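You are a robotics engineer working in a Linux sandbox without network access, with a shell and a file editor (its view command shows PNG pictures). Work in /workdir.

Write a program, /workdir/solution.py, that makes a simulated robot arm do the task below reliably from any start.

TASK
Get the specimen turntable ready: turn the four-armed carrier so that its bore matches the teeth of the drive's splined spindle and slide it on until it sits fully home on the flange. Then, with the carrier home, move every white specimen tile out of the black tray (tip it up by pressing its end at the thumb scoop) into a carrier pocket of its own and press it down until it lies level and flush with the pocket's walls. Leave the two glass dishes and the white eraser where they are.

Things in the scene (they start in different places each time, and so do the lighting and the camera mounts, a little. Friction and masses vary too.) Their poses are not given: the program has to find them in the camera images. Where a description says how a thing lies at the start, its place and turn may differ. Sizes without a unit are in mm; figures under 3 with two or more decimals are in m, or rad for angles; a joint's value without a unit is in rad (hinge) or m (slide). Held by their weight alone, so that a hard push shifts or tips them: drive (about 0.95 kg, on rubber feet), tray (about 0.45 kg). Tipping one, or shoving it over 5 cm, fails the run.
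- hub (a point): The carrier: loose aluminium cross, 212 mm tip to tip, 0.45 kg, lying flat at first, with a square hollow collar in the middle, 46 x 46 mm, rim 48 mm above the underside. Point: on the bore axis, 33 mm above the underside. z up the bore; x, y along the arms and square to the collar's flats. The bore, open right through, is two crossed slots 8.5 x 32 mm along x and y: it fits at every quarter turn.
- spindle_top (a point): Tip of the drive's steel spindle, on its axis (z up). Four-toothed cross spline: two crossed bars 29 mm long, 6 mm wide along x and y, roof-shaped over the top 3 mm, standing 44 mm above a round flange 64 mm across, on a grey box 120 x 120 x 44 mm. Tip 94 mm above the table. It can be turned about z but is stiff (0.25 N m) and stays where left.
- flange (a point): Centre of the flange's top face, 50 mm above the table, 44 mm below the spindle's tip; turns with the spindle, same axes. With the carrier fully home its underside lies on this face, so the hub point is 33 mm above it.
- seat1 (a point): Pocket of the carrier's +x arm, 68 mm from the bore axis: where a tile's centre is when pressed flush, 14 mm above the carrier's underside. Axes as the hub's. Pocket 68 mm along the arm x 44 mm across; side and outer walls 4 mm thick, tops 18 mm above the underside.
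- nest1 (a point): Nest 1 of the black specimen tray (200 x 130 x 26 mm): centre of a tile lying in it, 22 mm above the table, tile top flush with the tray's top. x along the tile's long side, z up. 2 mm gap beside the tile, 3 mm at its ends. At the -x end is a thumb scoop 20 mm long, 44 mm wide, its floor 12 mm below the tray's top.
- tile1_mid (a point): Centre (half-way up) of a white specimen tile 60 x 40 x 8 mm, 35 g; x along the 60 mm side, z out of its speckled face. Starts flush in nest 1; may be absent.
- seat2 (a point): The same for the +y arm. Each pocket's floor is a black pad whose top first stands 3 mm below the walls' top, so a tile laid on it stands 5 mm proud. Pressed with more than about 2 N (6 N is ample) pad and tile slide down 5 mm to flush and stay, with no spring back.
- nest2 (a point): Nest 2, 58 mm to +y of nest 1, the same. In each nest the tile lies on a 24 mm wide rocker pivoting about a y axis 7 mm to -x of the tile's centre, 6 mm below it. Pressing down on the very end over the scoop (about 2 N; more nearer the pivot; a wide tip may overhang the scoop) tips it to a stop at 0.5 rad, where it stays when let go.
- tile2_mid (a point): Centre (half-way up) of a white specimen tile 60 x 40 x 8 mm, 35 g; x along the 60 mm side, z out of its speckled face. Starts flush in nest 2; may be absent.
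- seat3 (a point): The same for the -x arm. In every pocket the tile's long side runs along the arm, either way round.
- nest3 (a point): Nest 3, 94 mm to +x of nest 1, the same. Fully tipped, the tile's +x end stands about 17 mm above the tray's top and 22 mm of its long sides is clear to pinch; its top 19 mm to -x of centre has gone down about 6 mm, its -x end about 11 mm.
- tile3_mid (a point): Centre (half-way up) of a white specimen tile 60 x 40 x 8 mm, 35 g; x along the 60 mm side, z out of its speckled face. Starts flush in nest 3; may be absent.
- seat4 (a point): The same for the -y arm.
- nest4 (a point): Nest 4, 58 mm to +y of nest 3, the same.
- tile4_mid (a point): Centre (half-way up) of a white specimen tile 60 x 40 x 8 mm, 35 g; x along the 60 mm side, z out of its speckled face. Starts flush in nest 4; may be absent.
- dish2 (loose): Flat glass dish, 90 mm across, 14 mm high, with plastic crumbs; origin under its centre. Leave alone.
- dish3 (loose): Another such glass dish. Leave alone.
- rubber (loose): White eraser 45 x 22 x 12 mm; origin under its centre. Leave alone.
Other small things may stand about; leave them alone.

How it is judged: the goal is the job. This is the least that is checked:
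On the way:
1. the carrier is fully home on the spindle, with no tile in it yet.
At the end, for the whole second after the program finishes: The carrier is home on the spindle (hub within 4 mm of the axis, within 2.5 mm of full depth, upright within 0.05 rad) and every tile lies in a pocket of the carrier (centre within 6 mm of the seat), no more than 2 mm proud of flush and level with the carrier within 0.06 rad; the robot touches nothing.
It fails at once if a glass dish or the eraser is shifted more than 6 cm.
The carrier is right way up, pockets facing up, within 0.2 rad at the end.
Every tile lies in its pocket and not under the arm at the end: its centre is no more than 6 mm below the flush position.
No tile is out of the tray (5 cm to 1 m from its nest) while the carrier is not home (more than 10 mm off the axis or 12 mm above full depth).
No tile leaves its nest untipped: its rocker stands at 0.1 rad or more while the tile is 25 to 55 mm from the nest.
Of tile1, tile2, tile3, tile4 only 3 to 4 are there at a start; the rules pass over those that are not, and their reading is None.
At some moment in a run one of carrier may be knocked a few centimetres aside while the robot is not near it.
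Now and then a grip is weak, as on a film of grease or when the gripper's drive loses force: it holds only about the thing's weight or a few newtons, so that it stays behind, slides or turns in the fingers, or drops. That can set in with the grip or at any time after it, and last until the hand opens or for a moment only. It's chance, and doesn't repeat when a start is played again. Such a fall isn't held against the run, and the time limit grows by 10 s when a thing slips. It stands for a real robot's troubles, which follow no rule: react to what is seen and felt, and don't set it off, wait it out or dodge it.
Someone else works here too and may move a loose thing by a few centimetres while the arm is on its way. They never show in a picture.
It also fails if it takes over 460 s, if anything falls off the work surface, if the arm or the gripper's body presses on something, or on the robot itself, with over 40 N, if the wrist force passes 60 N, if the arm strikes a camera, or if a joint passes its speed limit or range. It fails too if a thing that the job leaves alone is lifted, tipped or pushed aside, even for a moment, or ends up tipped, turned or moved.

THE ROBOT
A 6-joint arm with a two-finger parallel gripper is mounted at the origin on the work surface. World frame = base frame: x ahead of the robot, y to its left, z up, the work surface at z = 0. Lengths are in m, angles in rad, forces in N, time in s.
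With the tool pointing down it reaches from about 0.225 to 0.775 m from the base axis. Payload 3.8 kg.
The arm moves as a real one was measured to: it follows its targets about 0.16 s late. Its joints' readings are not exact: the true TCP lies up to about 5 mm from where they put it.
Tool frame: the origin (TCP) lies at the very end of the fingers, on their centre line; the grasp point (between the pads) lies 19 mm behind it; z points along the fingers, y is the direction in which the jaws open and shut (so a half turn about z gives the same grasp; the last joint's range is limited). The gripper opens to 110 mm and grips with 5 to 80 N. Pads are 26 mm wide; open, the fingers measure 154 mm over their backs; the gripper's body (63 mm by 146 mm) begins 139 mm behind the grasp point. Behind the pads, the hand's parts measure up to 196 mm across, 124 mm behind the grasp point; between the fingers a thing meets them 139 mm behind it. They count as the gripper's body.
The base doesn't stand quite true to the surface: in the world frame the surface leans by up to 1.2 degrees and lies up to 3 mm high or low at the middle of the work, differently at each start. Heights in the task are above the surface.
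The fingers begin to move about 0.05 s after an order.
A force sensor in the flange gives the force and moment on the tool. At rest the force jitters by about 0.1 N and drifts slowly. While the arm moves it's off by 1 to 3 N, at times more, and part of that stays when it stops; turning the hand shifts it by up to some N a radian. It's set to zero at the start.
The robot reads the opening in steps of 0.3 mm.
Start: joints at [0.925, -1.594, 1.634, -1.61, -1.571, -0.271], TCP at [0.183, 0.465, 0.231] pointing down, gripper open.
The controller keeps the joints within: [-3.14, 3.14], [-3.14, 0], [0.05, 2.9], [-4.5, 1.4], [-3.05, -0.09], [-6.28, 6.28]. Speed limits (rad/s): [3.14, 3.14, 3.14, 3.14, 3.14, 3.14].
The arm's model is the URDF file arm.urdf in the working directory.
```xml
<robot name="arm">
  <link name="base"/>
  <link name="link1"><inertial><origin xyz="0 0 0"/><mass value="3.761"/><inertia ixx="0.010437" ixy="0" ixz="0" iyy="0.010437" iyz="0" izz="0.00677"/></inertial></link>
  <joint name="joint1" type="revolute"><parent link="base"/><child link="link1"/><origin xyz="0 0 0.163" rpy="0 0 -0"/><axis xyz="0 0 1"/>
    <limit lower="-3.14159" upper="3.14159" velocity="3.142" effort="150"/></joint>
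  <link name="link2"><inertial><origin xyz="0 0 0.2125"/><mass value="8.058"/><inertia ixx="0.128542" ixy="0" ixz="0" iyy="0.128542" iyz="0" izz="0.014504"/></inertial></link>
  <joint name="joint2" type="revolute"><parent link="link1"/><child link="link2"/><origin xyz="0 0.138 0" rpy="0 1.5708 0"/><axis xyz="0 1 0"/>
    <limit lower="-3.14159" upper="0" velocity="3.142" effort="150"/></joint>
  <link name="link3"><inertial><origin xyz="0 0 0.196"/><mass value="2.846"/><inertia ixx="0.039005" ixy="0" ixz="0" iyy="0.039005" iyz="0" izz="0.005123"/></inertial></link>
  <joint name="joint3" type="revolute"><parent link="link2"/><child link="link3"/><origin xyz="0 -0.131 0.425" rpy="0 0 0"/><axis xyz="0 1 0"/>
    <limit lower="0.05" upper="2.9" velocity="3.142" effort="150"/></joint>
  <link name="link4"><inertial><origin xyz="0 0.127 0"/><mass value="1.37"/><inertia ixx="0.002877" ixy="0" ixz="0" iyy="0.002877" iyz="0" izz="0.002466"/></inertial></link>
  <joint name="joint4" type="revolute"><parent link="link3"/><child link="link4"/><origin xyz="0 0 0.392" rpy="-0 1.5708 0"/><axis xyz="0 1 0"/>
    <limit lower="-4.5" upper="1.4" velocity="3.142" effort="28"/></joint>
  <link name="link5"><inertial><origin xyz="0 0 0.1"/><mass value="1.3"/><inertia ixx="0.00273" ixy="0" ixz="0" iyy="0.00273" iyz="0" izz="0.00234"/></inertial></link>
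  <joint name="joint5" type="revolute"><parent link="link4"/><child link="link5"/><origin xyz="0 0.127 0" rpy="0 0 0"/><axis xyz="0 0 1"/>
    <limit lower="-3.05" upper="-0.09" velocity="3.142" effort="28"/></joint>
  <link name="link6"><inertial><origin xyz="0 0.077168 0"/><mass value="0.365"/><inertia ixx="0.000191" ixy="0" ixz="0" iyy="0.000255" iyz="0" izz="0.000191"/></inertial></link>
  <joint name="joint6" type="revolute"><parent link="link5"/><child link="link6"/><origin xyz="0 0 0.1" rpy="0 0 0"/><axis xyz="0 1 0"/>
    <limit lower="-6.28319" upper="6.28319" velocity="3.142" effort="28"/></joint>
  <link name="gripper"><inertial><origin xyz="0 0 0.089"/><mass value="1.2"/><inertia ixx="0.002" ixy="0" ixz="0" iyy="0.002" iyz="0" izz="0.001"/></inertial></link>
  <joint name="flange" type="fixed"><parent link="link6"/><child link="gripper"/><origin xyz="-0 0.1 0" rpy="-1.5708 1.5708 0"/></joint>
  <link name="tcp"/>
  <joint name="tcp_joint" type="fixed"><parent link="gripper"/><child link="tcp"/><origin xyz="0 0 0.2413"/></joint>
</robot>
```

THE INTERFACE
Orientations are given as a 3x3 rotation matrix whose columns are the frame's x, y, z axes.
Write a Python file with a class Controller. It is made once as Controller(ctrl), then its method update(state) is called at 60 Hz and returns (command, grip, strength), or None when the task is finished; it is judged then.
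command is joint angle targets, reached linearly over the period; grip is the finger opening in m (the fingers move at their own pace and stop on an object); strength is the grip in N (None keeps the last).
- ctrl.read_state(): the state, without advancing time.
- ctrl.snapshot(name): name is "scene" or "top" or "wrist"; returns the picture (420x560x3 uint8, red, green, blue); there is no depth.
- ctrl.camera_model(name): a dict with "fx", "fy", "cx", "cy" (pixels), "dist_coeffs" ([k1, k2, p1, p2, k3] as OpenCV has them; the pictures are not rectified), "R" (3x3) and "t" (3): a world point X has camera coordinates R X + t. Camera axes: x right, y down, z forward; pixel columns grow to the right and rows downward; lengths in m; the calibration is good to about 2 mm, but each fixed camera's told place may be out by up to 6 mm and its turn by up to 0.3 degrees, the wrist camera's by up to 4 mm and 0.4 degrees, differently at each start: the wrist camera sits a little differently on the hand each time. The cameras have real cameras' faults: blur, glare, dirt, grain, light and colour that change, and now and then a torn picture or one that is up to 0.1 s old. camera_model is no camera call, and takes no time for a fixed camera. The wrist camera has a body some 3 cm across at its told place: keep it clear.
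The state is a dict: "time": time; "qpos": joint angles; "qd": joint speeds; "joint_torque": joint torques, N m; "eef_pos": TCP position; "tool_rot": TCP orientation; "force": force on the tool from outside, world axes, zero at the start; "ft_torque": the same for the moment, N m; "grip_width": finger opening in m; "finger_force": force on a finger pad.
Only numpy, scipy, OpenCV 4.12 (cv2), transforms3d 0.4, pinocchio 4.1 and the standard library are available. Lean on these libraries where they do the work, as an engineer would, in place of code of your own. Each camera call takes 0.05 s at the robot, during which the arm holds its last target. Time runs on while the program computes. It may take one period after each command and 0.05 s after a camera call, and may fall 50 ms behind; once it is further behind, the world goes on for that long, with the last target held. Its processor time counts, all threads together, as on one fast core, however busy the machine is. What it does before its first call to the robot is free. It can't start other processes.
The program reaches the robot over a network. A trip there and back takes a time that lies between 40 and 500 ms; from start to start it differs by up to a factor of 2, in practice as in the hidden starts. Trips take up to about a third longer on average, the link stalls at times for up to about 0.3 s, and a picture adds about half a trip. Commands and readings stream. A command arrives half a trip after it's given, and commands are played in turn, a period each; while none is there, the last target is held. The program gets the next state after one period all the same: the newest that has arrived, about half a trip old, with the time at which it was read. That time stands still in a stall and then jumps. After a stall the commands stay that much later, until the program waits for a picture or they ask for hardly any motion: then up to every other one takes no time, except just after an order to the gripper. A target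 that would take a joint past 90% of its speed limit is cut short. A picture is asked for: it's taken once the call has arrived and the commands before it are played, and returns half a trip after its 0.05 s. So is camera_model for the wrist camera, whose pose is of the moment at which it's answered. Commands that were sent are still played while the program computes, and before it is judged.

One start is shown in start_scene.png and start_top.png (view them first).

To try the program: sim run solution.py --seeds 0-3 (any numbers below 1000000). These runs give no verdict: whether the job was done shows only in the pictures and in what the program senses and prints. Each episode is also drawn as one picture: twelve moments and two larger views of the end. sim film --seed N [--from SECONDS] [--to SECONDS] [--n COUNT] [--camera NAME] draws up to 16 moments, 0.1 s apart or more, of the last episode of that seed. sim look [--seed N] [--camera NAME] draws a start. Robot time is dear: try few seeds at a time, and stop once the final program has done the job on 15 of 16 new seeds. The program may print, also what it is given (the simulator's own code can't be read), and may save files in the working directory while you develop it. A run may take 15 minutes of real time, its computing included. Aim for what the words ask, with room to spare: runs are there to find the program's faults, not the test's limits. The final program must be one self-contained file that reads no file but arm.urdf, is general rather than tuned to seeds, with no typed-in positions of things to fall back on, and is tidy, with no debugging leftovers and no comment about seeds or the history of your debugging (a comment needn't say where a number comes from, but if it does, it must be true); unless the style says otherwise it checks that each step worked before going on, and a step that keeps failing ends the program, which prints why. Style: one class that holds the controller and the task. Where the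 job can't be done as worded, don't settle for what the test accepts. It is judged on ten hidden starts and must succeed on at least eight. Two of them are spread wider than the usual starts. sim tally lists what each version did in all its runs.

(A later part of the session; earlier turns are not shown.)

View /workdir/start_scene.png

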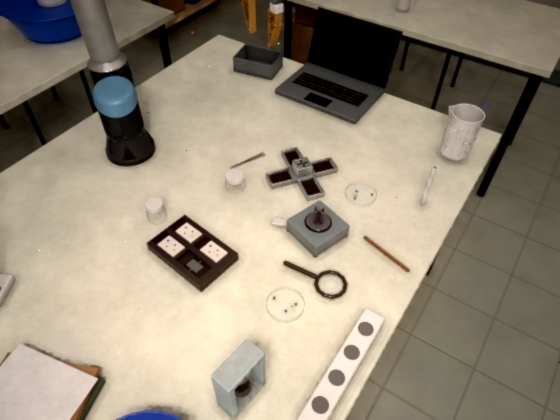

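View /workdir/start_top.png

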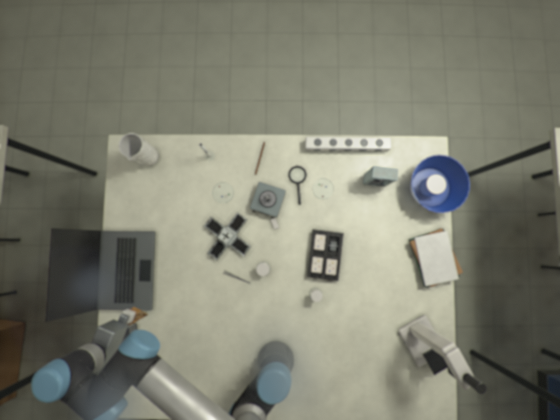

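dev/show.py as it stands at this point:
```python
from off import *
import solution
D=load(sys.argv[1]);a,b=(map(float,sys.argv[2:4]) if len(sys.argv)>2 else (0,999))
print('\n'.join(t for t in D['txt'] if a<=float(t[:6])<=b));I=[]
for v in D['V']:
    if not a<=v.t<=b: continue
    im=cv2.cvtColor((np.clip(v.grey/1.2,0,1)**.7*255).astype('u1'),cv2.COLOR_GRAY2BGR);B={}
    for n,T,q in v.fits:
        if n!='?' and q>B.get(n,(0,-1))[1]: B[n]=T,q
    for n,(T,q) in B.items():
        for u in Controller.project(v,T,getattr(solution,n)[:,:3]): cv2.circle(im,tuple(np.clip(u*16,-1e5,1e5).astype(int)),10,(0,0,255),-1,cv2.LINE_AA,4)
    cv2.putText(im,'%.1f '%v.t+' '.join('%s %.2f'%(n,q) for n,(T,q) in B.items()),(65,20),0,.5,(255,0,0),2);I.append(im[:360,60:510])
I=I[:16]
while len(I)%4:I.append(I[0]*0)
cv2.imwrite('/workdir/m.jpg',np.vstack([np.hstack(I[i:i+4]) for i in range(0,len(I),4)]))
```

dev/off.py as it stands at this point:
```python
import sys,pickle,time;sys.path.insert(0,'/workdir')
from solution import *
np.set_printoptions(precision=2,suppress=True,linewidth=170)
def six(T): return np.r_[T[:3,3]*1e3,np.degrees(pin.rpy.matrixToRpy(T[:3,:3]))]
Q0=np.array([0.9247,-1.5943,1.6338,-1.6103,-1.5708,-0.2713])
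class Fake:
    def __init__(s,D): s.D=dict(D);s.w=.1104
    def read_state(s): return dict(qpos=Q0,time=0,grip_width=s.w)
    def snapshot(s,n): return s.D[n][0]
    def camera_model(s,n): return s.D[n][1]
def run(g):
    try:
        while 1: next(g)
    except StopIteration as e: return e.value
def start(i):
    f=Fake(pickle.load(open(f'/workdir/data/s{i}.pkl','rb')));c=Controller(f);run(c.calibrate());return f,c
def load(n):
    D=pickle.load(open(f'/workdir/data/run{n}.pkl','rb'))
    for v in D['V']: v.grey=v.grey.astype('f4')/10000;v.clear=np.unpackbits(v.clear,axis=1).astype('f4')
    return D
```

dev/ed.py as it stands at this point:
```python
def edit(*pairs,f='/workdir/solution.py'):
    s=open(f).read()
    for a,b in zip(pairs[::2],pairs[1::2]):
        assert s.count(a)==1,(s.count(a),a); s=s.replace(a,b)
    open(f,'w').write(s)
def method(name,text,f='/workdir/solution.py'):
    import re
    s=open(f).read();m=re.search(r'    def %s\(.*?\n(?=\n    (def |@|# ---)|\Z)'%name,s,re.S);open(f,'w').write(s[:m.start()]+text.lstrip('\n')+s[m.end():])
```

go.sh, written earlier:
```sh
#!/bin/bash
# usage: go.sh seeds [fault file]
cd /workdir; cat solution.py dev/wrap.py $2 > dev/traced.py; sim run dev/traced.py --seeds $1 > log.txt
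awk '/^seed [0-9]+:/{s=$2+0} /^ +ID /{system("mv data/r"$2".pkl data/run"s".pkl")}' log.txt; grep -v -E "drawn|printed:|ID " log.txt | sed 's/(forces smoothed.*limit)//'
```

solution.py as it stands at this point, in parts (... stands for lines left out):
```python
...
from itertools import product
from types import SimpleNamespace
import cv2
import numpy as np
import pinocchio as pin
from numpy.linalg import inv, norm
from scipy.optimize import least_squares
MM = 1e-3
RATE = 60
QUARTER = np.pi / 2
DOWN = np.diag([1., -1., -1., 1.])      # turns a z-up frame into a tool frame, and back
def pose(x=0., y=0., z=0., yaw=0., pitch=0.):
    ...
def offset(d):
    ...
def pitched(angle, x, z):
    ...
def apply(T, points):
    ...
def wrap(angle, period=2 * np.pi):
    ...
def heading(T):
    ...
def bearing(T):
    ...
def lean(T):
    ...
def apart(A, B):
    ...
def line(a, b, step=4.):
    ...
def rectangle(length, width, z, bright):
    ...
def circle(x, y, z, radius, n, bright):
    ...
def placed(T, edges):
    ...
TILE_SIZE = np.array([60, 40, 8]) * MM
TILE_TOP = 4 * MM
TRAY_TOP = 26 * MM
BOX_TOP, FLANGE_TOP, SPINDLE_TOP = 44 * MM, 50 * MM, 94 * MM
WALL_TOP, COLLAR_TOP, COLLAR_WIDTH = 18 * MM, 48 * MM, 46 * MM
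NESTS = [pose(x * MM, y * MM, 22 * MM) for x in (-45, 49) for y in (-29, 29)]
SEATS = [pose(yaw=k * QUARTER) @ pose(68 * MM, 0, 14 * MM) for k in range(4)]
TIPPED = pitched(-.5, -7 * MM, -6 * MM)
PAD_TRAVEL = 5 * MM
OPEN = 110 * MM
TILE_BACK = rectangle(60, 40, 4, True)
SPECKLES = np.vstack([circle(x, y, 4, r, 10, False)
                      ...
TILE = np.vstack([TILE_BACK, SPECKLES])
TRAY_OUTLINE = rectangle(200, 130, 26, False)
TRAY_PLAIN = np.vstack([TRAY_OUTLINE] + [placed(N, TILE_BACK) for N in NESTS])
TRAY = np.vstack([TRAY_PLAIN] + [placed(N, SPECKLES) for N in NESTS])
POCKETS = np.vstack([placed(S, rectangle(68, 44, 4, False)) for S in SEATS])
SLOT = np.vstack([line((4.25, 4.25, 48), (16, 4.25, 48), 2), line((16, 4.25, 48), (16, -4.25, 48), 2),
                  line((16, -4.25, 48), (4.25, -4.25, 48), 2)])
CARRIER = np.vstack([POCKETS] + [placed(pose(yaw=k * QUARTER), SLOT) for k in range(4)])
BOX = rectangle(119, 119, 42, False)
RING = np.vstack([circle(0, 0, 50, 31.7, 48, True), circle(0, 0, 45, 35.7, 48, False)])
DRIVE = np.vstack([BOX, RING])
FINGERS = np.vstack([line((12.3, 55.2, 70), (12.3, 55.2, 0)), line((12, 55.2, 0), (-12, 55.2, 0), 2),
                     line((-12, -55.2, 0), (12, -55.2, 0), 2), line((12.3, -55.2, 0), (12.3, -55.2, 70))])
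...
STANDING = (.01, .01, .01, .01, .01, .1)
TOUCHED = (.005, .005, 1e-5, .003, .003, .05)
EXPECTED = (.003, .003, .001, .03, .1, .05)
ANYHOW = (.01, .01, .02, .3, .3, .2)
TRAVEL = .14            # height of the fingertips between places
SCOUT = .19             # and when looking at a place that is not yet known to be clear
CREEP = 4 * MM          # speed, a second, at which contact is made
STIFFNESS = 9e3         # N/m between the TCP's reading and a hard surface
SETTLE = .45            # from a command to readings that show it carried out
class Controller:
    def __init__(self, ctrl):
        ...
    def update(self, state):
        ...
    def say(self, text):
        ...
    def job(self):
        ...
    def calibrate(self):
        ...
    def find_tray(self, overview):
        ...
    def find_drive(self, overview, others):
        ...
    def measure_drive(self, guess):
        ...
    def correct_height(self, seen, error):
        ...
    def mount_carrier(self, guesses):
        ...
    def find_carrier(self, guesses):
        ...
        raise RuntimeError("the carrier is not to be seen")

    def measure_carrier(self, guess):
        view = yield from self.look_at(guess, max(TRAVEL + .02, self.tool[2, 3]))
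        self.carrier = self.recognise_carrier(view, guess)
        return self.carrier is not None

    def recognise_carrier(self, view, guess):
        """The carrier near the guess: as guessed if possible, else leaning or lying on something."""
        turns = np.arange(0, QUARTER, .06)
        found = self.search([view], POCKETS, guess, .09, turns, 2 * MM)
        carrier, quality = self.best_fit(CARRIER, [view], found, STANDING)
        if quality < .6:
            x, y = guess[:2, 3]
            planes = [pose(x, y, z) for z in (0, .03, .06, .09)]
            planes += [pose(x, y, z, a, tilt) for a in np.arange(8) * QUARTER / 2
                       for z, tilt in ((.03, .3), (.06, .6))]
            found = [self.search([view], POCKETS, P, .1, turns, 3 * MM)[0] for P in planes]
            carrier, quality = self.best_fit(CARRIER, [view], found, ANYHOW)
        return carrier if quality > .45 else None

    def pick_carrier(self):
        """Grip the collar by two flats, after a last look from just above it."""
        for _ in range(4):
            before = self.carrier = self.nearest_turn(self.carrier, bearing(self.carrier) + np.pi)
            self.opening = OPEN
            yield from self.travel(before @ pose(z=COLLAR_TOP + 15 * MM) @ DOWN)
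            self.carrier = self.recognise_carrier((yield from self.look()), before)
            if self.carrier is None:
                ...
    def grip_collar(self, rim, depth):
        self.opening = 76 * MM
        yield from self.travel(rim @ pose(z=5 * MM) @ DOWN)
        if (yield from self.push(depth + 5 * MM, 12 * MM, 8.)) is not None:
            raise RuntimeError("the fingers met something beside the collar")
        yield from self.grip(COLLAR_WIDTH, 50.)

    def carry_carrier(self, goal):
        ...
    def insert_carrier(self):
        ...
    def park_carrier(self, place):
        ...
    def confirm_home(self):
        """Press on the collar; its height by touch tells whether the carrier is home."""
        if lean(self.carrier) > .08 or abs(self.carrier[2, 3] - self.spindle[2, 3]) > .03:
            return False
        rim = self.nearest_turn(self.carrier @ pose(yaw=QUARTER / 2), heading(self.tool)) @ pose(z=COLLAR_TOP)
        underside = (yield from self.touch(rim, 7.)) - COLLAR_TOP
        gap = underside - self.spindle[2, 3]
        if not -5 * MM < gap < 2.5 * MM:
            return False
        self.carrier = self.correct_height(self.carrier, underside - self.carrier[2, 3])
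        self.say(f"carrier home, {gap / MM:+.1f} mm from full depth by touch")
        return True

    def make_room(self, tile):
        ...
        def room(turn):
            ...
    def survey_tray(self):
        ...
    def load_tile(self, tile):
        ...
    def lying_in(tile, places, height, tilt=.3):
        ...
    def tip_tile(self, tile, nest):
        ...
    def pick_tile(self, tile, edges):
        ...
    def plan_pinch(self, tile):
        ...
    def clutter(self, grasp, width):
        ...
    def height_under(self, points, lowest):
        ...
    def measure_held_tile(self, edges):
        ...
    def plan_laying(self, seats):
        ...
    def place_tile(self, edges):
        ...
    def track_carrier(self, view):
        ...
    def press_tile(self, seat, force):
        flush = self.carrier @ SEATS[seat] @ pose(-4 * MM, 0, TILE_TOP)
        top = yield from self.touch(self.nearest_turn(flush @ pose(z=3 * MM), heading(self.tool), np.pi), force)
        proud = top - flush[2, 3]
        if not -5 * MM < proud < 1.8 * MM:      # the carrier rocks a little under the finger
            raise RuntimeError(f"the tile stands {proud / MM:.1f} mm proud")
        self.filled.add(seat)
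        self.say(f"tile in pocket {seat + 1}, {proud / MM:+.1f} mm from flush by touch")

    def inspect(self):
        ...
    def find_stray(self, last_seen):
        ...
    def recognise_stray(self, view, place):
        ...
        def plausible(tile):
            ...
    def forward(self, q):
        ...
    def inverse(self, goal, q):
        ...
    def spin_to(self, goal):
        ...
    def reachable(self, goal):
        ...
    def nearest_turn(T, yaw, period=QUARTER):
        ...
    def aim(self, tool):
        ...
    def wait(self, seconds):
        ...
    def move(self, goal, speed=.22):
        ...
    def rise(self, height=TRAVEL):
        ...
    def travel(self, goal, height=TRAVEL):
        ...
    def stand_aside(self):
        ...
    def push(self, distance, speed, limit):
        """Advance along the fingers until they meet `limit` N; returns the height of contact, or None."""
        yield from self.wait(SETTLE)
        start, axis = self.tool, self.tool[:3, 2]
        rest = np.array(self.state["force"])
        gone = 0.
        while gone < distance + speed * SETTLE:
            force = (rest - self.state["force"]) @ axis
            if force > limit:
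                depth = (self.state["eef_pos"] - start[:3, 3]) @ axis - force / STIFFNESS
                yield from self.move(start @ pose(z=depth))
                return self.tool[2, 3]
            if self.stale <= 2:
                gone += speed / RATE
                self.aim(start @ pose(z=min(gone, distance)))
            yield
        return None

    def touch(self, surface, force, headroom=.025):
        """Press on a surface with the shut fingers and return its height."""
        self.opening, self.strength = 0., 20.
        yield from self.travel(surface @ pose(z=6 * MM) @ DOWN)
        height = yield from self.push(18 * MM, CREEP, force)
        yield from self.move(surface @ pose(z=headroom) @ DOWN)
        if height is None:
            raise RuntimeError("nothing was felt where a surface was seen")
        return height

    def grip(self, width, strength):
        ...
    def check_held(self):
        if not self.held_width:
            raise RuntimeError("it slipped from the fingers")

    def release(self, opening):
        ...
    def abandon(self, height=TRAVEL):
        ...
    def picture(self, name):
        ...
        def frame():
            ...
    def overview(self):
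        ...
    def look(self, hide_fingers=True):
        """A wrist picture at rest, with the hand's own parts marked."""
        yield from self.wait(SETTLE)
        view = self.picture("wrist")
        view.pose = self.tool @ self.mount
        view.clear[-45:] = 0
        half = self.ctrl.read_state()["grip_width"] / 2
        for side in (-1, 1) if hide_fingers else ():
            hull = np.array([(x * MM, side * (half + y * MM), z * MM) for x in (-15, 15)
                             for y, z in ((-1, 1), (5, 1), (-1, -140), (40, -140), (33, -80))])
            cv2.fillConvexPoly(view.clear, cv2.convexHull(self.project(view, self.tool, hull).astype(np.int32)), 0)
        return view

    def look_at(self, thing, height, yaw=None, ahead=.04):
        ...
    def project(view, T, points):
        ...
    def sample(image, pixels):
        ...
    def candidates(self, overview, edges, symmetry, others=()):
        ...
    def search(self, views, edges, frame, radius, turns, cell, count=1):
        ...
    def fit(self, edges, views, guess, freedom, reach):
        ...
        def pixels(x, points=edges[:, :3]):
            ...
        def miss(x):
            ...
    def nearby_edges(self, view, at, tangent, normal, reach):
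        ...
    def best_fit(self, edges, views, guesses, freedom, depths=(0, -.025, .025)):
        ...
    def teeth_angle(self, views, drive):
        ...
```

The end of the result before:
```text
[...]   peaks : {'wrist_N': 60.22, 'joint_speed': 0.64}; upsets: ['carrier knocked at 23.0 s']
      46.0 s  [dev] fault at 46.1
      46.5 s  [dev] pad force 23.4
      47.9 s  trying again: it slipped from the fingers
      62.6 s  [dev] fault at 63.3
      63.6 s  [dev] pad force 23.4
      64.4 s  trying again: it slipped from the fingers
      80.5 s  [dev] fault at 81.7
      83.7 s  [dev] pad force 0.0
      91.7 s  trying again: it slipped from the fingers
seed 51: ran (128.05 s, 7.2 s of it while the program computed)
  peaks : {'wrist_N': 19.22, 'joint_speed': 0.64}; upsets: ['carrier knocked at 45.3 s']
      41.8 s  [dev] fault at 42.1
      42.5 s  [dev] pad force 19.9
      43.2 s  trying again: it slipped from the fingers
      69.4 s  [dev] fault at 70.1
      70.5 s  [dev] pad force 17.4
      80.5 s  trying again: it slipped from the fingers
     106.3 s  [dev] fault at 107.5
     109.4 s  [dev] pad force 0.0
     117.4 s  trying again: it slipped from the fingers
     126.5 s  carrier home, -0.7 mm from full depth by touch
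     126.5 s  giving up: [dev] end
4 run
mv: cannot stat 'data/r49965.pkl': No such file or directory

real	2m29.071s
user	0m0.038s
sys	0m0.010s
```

```bash
cd /workdir; python3 dev/show.py 7 66 95 | cut -c1-140;python3 dev/show.py 51 66 130 | cut -c1-140; python3 dev/show.py 10 | grep -E "DRIVE|carry_c|push" | cut -c1-140;  sim film --seed 14 --from 81 --to 97.5 --n 12 --camera wrist > o.txt; cp $(grep -o '/workdir/pics.*png' o.txt) g.png; sim film --seed 14 --from 91 --to 97.5 --n 4 --camera scene > o.txt; cp $(grep -o '/workdir/pics.*png' o.txt) f.png;python3 -c "
import sys;sys.path.insert(0,'dev')
from off import *
L=load(7)['L'];print(L[(L[:,0]>67)&(L[:,0]<84)][::40][:,[0,3,4,5,6,10,11]].T);i=L[:,6].argmax();print(L[i-60:i+40:8][:,[0,3,4,5,6,9,10,11]])"
```

View /workdir/g.png

View /workdir/f.png

```text
  66.4 SAY [dev] fault at 67.3
  67.7 SAY [dev] pad force 20.0
  67.9 best carry_carrier [ 503.7  148.5   97.    -0.5   21.1 -122.6] d [-15.6   1.6 -28.6  -0.2  20.    0.4] q0.46
  82.9 push from 158.1 by 54.0 -> None maxF [1.  1.1 1.3] end [-0.2 -0.1  0.1]
  82.9 SAY trying again: it slipped from the fingers
  85.8 best recognise_carrier [494.9 136.3  41.9  -0.1  -1.2  57.8] d [ 1.6 -0.5 41.9 -0.1 -1.2 -0.7] q0.76
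  89.3 push from 95.9 by 18.0 -> 100.3 maxF [ 5.8  2.9 15.2] end [ 0.7 -2.1 10.4]
  89.8 SAY carrier home, -3.0 mm from full depth by touch
  89.8 SAY giving up: [dev] end
  66.9 push from 56.7 by 28.0 -> None maxF [0.7 1.1 0.7] end [-0.  -0.4 -0. ]
  68.1 grip [ 691.9 -178.    28.7  179.4    1.5  120.8] 0.043921 50.001130899549935
  69.4 SAY [dev] fault at 70.1
  70.5 SAY [dev] pad force 17.4
  70.8 best carry_carrier [665.1  26.9 100.7  -0.9 -14.  107.1] d [ 16.8   0.  -22.1   0.  -14.4  -0. ] q0.05
  80.5 push from 124.9 by 54.0 -> 95.7 maxF [ 6.   1.2 18.5] end [-6.   0.4 18.5]
  80.5 SAY trying again: it slipped from the fingers
  84.0 best recognise_carrier [669.5  10.1   4.3   0.1   0.   30.6] d [ 0.7  0.8  4.3  0.1  0.  -0.4] q0.16
  84.0 best recognise_carrier [735.1 -68.3 114.8 -16.2 -11.6  43.4] d [ 85.4 -11.1 114.8 -16.2 -11.6  22.7] q0.23
  96.0 best recognise_carrier [ 619.1 -193.2    2.9   -1.    -0.4   40.8] d [ 0.3 -1.   2.9 -1.  -0.4  0.7] q0.95
  98.9 best recognise_carrier [ 618.  -193.8    3.4   -0.5    1.6  130.9] d [ 0.3 -0.8  0.5 -0.1  0.6  0. ] q0.88
 103.8 push from 56.3 by 28.0 -> None maxF [1.2 0.7 1. ] end [ 0.2 -0.2 -0.5]
 105.0 grip [ 617.4 -193.4   28.4  179.5    1.6  130.9] 0.043921 50.002324578904336
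 106.3 SAY [dev] fault at 107.5
 107.7 best carry_carrier [672.5  -0.3 107.6  -0.9  16.8 106.7] d [-11.5   0.8 -15.5   0.   16.4   0. ] q0.35
 109.4 SAY [dev] pad force 0.0
 117.4 push from 124.9 by 54.0 -> 96.1 maxF [ 6.8  1.8 19. ] end [-6.6  1.4 18.8]
 117.4 SAY trying again: it slipped from the fingers
 120.8 best recognise_carrier [668.7  14.   51.8  -0.5  -0.6  17. ] d [ 2.3  2.4 51.8 -0.5 -0.6 -0.2] q0.98
 126.0 push from 105.8 by 18.0 -> 100.3 maxF [ 4.   0.9 12.9] end [-4.   0.5 12.9]
 126.5 SAY carrier home, -0.7 mm from full depth by touch
 126.5 SAY giving up: [dev] end
  11.8 push from 39.8 by 18.0 -> 33.3 maxF [ 4.3  1.5 13.3] end [-3.8 -0.9 13.3]
  24.2 fit measure_drive DRIVE [591.7 -62.    2.1  -0.6  -0.7 164.2] d [ 0.2 -0.   0.5  0.1  0.  -0.1] q0.95
  29.7 push from 52.5 by 18.0 -> 47.9 maxF [ 4.8  1.7 14.2] end [-4.8  1.7 14.2]
  40.4 push from 56.0 by 28.0 -> None maxF [0.9 1.  0.8] end [ 0.2 -0.1  0.5]
  56.4 push from 55.5 by 28.0 -> None maxF [0.9 1.3 0.8] end [ 0.9 -0.4 -0.6]
  73.7 push from 80.3 by 28.0 -> None maxF [0.9 0.7 1.3] end [ 0.2  0.1 -0.6]
  77.4 best carry_carrier [589.9 -63.2 124.4  -0.6  -5.8 165.8] d [ 2.9  0.2  0.9  0.1 -5.1 -0.4] q0.77
  81.4 push from 124.8 by 54.0 -> 121.7 maxF [ 3.1  0.9 18.1] end [-3.1  0.5 18.1]
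  84.2 push from 124.8 by 54.0 -> 121.7 maxF [ 3.4  1.5 17.8] end [-3.2  1.5 17.8]
  86.9 push from 124.8 by 54.0 -> 121.4 maxF [ 3.   1.8 19.4] end [-3.   1.7 19.4]
  89.7 push from 124.8 by 54.0 -> 121.6 maxF [ 3.9  1.4 18.2] end [-3.9  0.9 18.2]
  92.4 push from 124.7 by 54.0 -> 121.9 maxF [ 3.2  0.9 17.9] end [-3.2  0.4 17.9]
  95.1 push from 124.7 by 54.0 -> 121.7 maxF [ 4.   1.4 18.8] end [-4.   0.9 18.8]
  98.3 push from 124.8 by 54.0 -> 119.1 maxF [3.8 2.6 9.9] end [-3.   2.6  0.7]
 101.6 best carry_carrier [ 474.6 -292.    32.    -0.3    3.4  176.9] d [-2.2 -0.1 -0.1 -0.1  3.3  0.3] q0.70
 106.7 push from 34.6 by 14.0 -> 27.5 maxF [ 2.4  2.  19.5] end [-2.4  1.9 19.5]
 118.9 fit measure_drive DRIVE [592.8 -57.9   2.7  -0.6  -0.7 163.9] d [-0.1  0.2  0.5  0.2  0.1 -0. ] q0.96
 124.5 push from 53.1 by 18.0 -> 47.9 maxF [ 4.3  1.4 13.9] end [-4.3  1.4 13.9]
 135.3 push from 56.0 by 28.0 -> None maxF [1.5 1.  0.9] end [-0.6 -0.5 -0.4]
 139.4 best carry_carrier [592.7 -59.4 122.5  -0.6  -1.9 165.2] d [ 1.2  0.2 -0.9  0.  -1.1 -0.2] q0.82
 152.2 push from 126.4 by 54.0 -> 79.6 maxF [10.5  3.6 24. ] end [-10.5   3.5  24. ]
 160.7 push from 107.2 by 18.0 -> 101.1 maxF [ 3.5  1.  13.7] end [-3.5  0.7 13.7]
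[[ 67.01  67.67  70.45  71.12  71.78  72.45  73.12  73.78  74.45  75.12  75.78  76.45  77.12  77.78  78.45  79.12  79.78  80.45  81.12  81.78  82.45  83.12  83.78]
 [148.43 149.81 150.34 179.24 158.4  156.71 153.56 150.41 147.26 144.11 140.95 137.8  134.64 131.49 128.34 125.18 122.03 118.88 115.73 112.57 109.42 107.07 107.05]
 [ -1.     1.29   0.2    1.64   0.72   0.68   0.42   0.55   0.87   1.27   0.96   1.21   0.46   1.03   0.25   0.65   1.04   1.12   0.86   1.13   0.94   0.82   0.7 ]
 [  2.3   -1.7   -0.89  -0.32  -0.59  -0.65   0.22   0.28  -0.39  -0.27  -0.57  -0.28   0.1    0.08  -0.37  -0.24  -0.49   0.2    0.06   0.1   -0.29  -0.4   -0.33]
 [ -5.49  -5.5   -0.53  -1.41  -0.72  -0.79  -1.14  -1.5   -1.34  -0.75  -0.6   -1.34  -0.77  -0.65  -0.83  -1.41  -1.03  -0.51  -1.01  -0.91  -1.04  -0.71  -0.63]
 [ 43.92  43.92   0.53   0.53   0.53   0.53   0.53   0.53   0.53   0.53   0.53   0.53   0.53   0.53   0.53   0.53   0.53   0.53   0.53   0.53   0.53   0.53  10.52]
 [ 50.    50.     0.     0.     0.     0.     0.     0.     0.     0.     0.     0.     0.     0.     0.     0.     0.     0.     0.     0.     0.     0.     0.  ]]
[[ 88.05 200.     0.36  -4.34   0.12 147.94   0.53   0.  ]
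 [ 88.18 199.63  -0.13  -4.07   0.36 116.63   0.53   0.  ]
 [ 88.32 193.25  -0.43  -3.81   1.88  98.77   0.53   0.  ]
 [ 88.45 173.22  -1.01  -3.38  -0.06  95.89   0.53   0.  ]
 [ 88.58 143.39  -0.18  -2.98  -0.22  95.89   0.53   0.  ]
 [ 88.72 115.8    1.52  -4.79  -2.    95.89   0.53   0.  ]
 [ 88.85 101.11  -3.28  -4.11  18.88  95.89   0.53  10.01]
 [ 88.98  99.3  -12.22  -4.92  43.7   95.65   0.53  21.77]
 [ 89.12  99.1   -5.53  -6.56  38.68  97.57   0.53  25.09]
 [ 89.25  99.    -6.27  -6.04  41.   100.12   0.53  25.7 ]
 [ 89.38  98.93  -6.75  -5.74  42.23 100.7    0.53  26.16]
 [ 89.52  99.18  -5.    -5.75  37.88 106.1    0.53  24.04]
 [ 89.65 100.37  -5.27  -3.57  28.41 113.23   0.53  13.73]]
```

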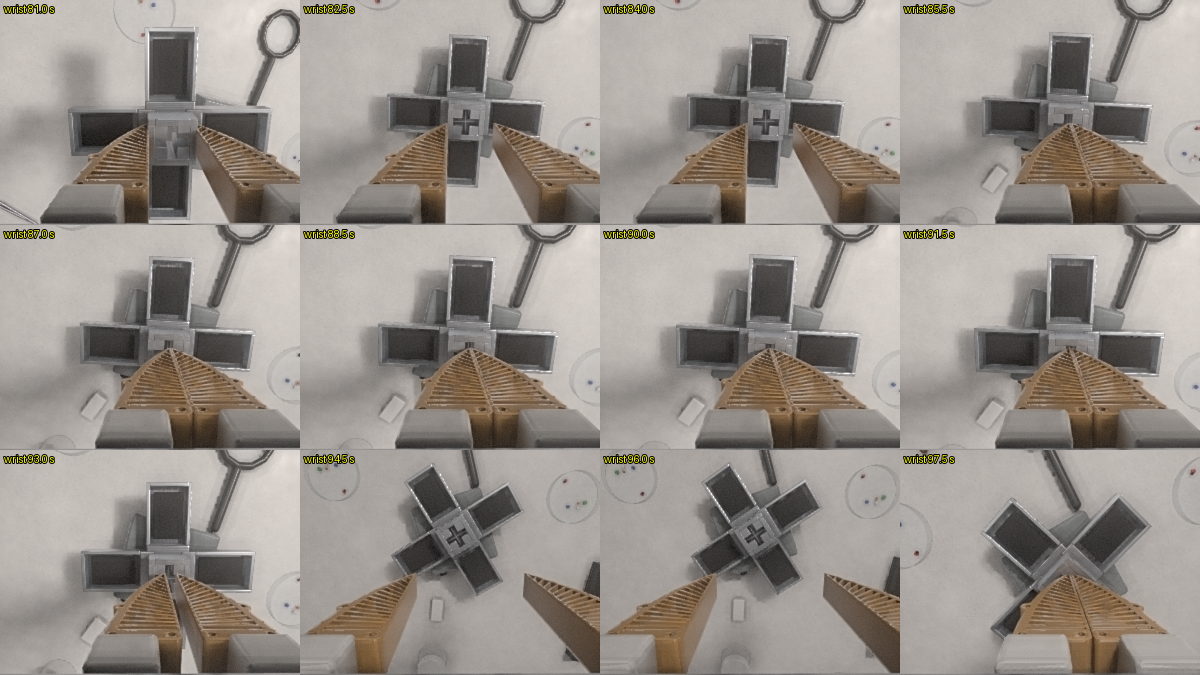

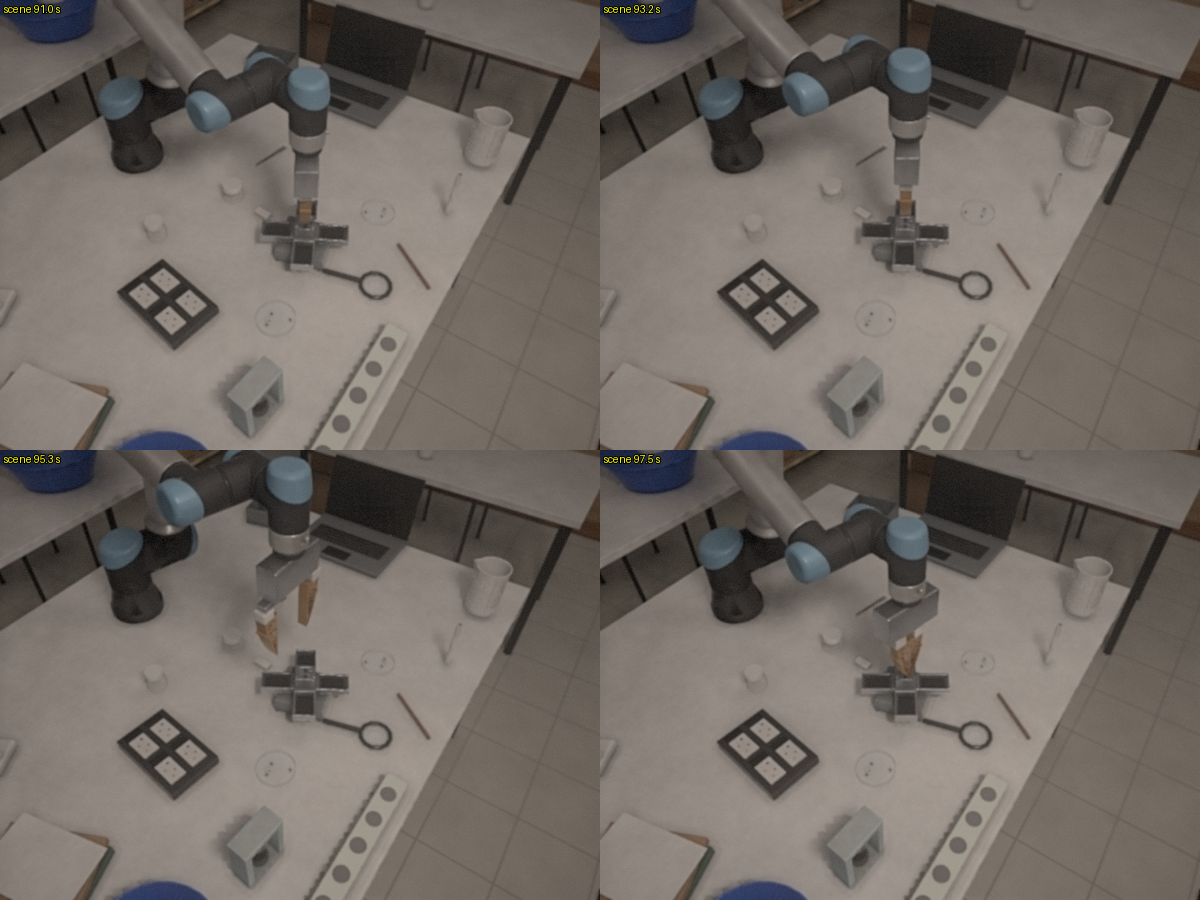

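```bash
cd /workdir/dev; python3 - <<'E'
from ed import *
method('recognise_carrier','''
    def recognise_carrier(self, view, guess):
        """The carrier near the guess, level at any height or else leaning on something."""
        x, y = guess[:2, 3]
        level = [guess] + [pose(x, y, self.drive[2, 3] + z) for z in (0, TRAY_TOP, FLANGE_TOP, SPINDLE_TOP)]
        leaning = [pose(x, y, z, a, tilt) for a in np.arange(8) * QUARTER / 2
                   for z, tilt in ((.025, .25), (.055, .55), (.08, .3))]
        best = (None, .5)
        for planes, freedom in ((level, STANDING), (leaning, ANYHOW)):
            found = [self.search([view], POCKETS, P, .11, np.arange(0, QUARTER, .06), 2.5 * MM)[0] for P in planes]
            carrier, _ = self.best_fit(CARRIER, [view], found, freedom)
            refined = self.best_fit(CARRIER, [view], [carrier], freedom, np.linspace(-.045, .045, 7))
            best = max(best, refined, key=lambda result: result[1])
            if best[1] > .7:
                break
        return best[0]
''')
edit('''        rim = self.nearest_turn(self.carrier @ pose(yaw=QUARTER / 2), heading(self.tool)) @ pose(z=COLLAR_TOP)
''','''        rim = self.nearest_turn(self.carrier @ pose(yaw=QUARTER / 2), heading(self.tool))
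        rim[2, 3] = max(self.carrier[2, 3], self.spindle[2, 3]) + COLLAR_TOP
''',
'''surface @ pose(z=6 * MM) @ DOWN)
        height = yield from self.push(18 * MM''','''surface @ pose(z=9 * MM) @ DOWN)
        height = yield from self.push(22 * MM''','flush @ pose(z=3 * MM), heading','flush, heading',
'''        half = self.ctrl.read_state()["grip_width"] / 2
''','''        yield
        half = self.state["grip_width"] / 2
''',
'''        while gone < distance + speed * SETTLE:
''','''        while gone < distance + speed * SETTLE:
            self.check_held()
''','''        if not self.held_width:
            raise''','''        if self.lost_at is not None:
            raise''','depth + 5 * MM, 12 * MM','depth + 5 * MM, 9 * MM')
E
cd ..; cat > dev/a7.py <<'E'
from off import *
f,c=start(0)
for s in(7,10,51,5,1,8):
    D=load(s);c.drive=D['S']['drive']
    for v in D['V']:
        t=[t for t in D['txt'] if 'recognise_carrier' in t and abs(float(t[:6])-v.t)<.06]
        if t:
            g=v.tool@pose(-.03,.01);t0=time.time();T=c.recognise_carrier(v,pose(*g[:2,3]));print(s,v.t,t[-1][30:75],t[-1][-5:],T is not None and (six(T),round(float(c.fit(CARRIER,[v],T,STANDING,2)[1]),2)),round(time.time()-t0,1))
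E
python3 dev/a7.py; time dev/go.sh 11,13,37,56
```

```text
7 37.375 [420.7 380.    6.9  -0.1  -0.7  71.7] d [ 1.  q0.83 (array([420.83, 380.11,   7.17,  -0.14,  -0.91,  71.73]), 0.88) 0.5
7 40.4417 [ 421.5  380.2    8.3    0.1    1.1 -108.3] d q0.88 (array([421.46, 380.26,   8.34,  -0.16,  -1.14,  71.72]), 0.89) 0.5
7 53.675 [433.1 351.2   6.5  -1.1   0.4 160.5] d [ 8.2 q0.96 (array([433.15, 351.15,   7.05,  -0.36,  -1.23,  70.55]), 0.93) 0.5
7 58.7417 [ 433.5  350.8    7.9    0.2    1.3 -109.4] d q0.87 (array([433.49, 350.83,   7.95,  -0.13,  -1.31,  70.55]), 0.87) 0.5
7 85.8333 [494.9 136.3  41.9  -0.1  -1.2  57.8] d [ 1.6 q0.76 (array([495.75, 136.72,  54.34,  -0.17,  -1.24,  57.81]), 0.97) 0.5
10 32.6583 [ 472.4 -292.     2.1   -0.1   -0.2   86.6] d q0.96 (array([ 472.41, -291.94,    2.12,   -0.08,   -0.29,   86.6 ]), 0.95) 0.5
10 35.4667 [ 471.8 -292.2    3.    -0.4    0.1  176.6] d q0.76 (array([ 471.78, -292.17,    2.72,   -0.18,   -0.51,   86.56]), 0.76) 0.5
10 48.45 [ 474.4 -282.7    0.5   -0.    -0.3   86.4] d q0.92 (array([ 474.39, -282.75,    0.31,    0.02,   -0.31,   86.38]), 0.92) 0.5
10 51.3917 [ 473.7 -283.1    2.5   -0.4   -0.1  176.4] d q0.79 (array([ 473.68, -283.09,    2.53,    0.07,   -0.47,   86.35]), 0.8) 0.5
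10 64.0 [ 550.4 -172.7   28.4    7.6   15.1  -89.8] d q0.70 (array([ 547.23, -172.16,   29.76,    3.4 ,   15.35,  -91.61]), 0.76) 2.8
10 68.675 [ 547.6 -173.8   29.4    5.8   15.   -91.5] d q0.76 (array([ 547.14, -173.91,   30.04,    4.07,   14.95,  -91.54]), 0.83) 2.8
10 127.475 [ 473.6 -291.2    2.    -0.3   -0.3   86.6] d q0.93 (array([ 473.58, -291.24,    1.89,   -0.38,   -0.23,   86.63]), 0.93) 0.5
10 130.3 [ 472.7 -291.5    3.    -0.4   -0.1  176.6] d q0.74 (array([ 472.67, -291.47,    3.07,    0.13,   -0.42,   86.6 ]), 0.72) 0.5
10 155.375 [594.4 -58.4  53.2  -0.5  -0.5 165.5] d [-1.  q0.93 (array([594.41, -58.46,  53.17,   0.51,  -0.38,  75.47]), 0.92) 0.5
51 31.6833 [ 612.5 -180.     3.2   -0.8   -0.8   13.9] d q0.98 (array([ 612.58, -180.  ,    3.28,   -0.95,   -1.13,   13.91]), 0.99) 0.5
51 34.4333 [ 611.7 -180.2    3.8    0.7    1.1 -166.1] d q0.87 (array([ 611.73, -180.15,    3.86,   -0.64,   -1.14,   13.89]), 0.86) 0.5
51 46.7417 [ 683.4 -145.7   86.6   35.2   19.5  120.1] d q0.32 False 2.8
51 58.9333 [ 693.5 -177.8    3.5   -0.8   -0.5   30.8] d q0.96 (array([ 693.6 , -177.81,    3.5 ,   -1.03,   -0.76,   30.78]), 0.95) 0.5
51 61.9667 [ 692.4 -178.5    3.7   -0.6    1.5  120.8] d q0.89 (array([ 692.42, -178.49,    3.67,   -1.58,   -0.58,   30.82]), 0.89) 0.5
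51 83.9833 [735.1 -68.3 114.8 -16.2 -11.6  43.4] d [ 85. q0.23 False 2.7
51 95.9833 [ 619.1 -193.2    2.9   -1.    -0.4   40.8] d q0.95 (array([ 619.22, -193.23,    2.59,   -1.28,   -0.58,   40.85]), 0.95) 0.5
51 98.8833 [ 618.  -193.8    3.4   -0.5    1.6  130.9] d q0.88 (array([ 618.02, -193.8 ,    3.35,   -1.64,   -0.54,   40.89]), 0.87) 0.5
51 120.8333 [668.7  14.   51.8  -0.5  -0.6  17. ] d [ 2.3 q0.98 (array([668.83,  13.97,  52.14,  -0.56,  -0.91,  16.98]), 0.98) 0.5
5 28.2917 [ 544.2 -250.1   -4.4   -0.3   -0.7  110.5] d q0.95 (array([ 544.22, -249.99,   -4.33,    0.87,   -0.37,   20.55]), 0.94) 0.5
5 31.425 [ 544.  -249.6   -4.1   -0.7   -0.6  110.6] d q0.87 (array([ 544.06, -249.63,   -4.01,    0.56,   -0.72,   20.57]), 0.87) 0.5
5 56.9333 [ 685.   145.4   53.7   -0.8    0.8 -145.7] d q0.91 (array([684.95, 145.43,  53.71,   0.86,  -0.83,  34.28]), 0.88) 0.5
1 27.375 [502.2 206.3   1.2   0.5  -0.   80.9] d [ 0.7 q0.87 (array([502.19, 206.34,   1.18,   0.56,  -0.04,  80.86]), 0.87) 0.5
1 30.425 [501.9 205.9   1.2  -0.2  -0.8 170.8] d [ 2.3 q0.79 (array([501.88, 205.92,   1.16,   0.82,  -0.2 ,  80.75]), 0.78) 0.5
1 54.5 [ 617.8    7.8   50.7   -0.    -0.6 -177.3] d q0.98 (array([617.81,   7.86,  50.66,   0.16,   0.66,   2.74]), 0.98) 0.5
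8 24.125 [ 508.8 -366.6    2.5    0.1   -0.   117.5] d q0.83 (array([ 508.81, -366.63,    2.57,    0.06,    0.15,   27.51]), 0.82) 0.5
8 26.875 [ 508.5 -366.3    2.7    0.     0.1  117.5] d q0.71 (array([ 508.48, -366.25,    2.93,    0.17,   -0.04,   27.52]), 0.69) 2.7
8 50.95 [507.2  -5.1  51.1  -0.2  -0.1 142.3] d [ 0.8 q0.85 (array([507.27,  -5.12,  51.2 ,   0.03,  -0.14,  52.3 ]), 0.85) 0.5
seed 11: ran (241.2 s, 5.53 s of it while the program computed)
  peaks : {'wrist_N': 24.57, 'joint_speed': 0.7}; upsets: ['carrier knocked at 32.3 s']
      46.4 s  trying again: it slipped from the fingers
      87.5 s  carrier home, -2.2 mm from full depth by touch
     123.6 s  tile in pocket 4, -0.2 mm from flush by touch
     158.8 s  tile in pocket 3, +0.8 mm from flush by touch
     196.8 s  tile in pocket 1, +0.2 mm from flush by touch
     234.3 s  tile in pocket 2, +0.6 mm from flush by touch
     239.6 s  done: carrier home, 4 tiles flush
seed 13: ran (193.8 s, 4.29 s of it while the program computed)
  peaks : {'wrist_N': 19.52, 'joint_speed': 0.68}; upsets: ['carrier was moved 32 mm at 33.2 s', 'carrier knocked at 74.4 s']
      72.5 s  carrier home, -0.4 mm from full depth by touch
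     109.0 s  tile in pocket 1, -0.7 mm from flush by touch
     144.5 s  tile in pocket 4, +0.4 mm from flush by touch
     183.1 s  tile in pocket 2, -0.4 mm from flush by touch
     192.2 s  done: carrier home, 3 tiles flush
seed 37: ran (249.84 s, 4.57 s of it while the program computed)
  peaks : {'wrist_N': 19.26, 'joint_speed': 0.72}
      74.5 s  carrier home, -0.6 mm from full depth by touch
     115.6 s  tile in pocket 3, -1.7 mm from flush by touch
     157.2 s  tile in pocket 4, -1.0 mm from flush by touch
     199.3 s  tile in pocket 2, -0.1 mm from flush by touch
     242.3 s  tile in pocket 1, +0.4 mm from flush by touch
     248.2 s  done: carrier home, 4 tiles flush
seed 56: ran (225.17 s, 4.37 s of it while the program computed)
  peaks : {'wrist_N': 19.7, 'joint_speed': 0.74}
      70.9 s  carrier home, -0.3 mm from full depth by touch
     106.9 s  tile in pocket 1, -1.1 mm from flush by touch
     142.9 s  tile in pocket 4, -0.4 mm from flush by touch
     181.5 s  tile in pocket 2, -0.7 mm from flush by touch
     218.1 s  tile in pocket 3, +0.4 mm from flush by touch
     223.6 s  done: carrier home, 4 tiles flush
4 run

real	3m45.666s
user	0m0.042s
sys	0m0.007s
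```

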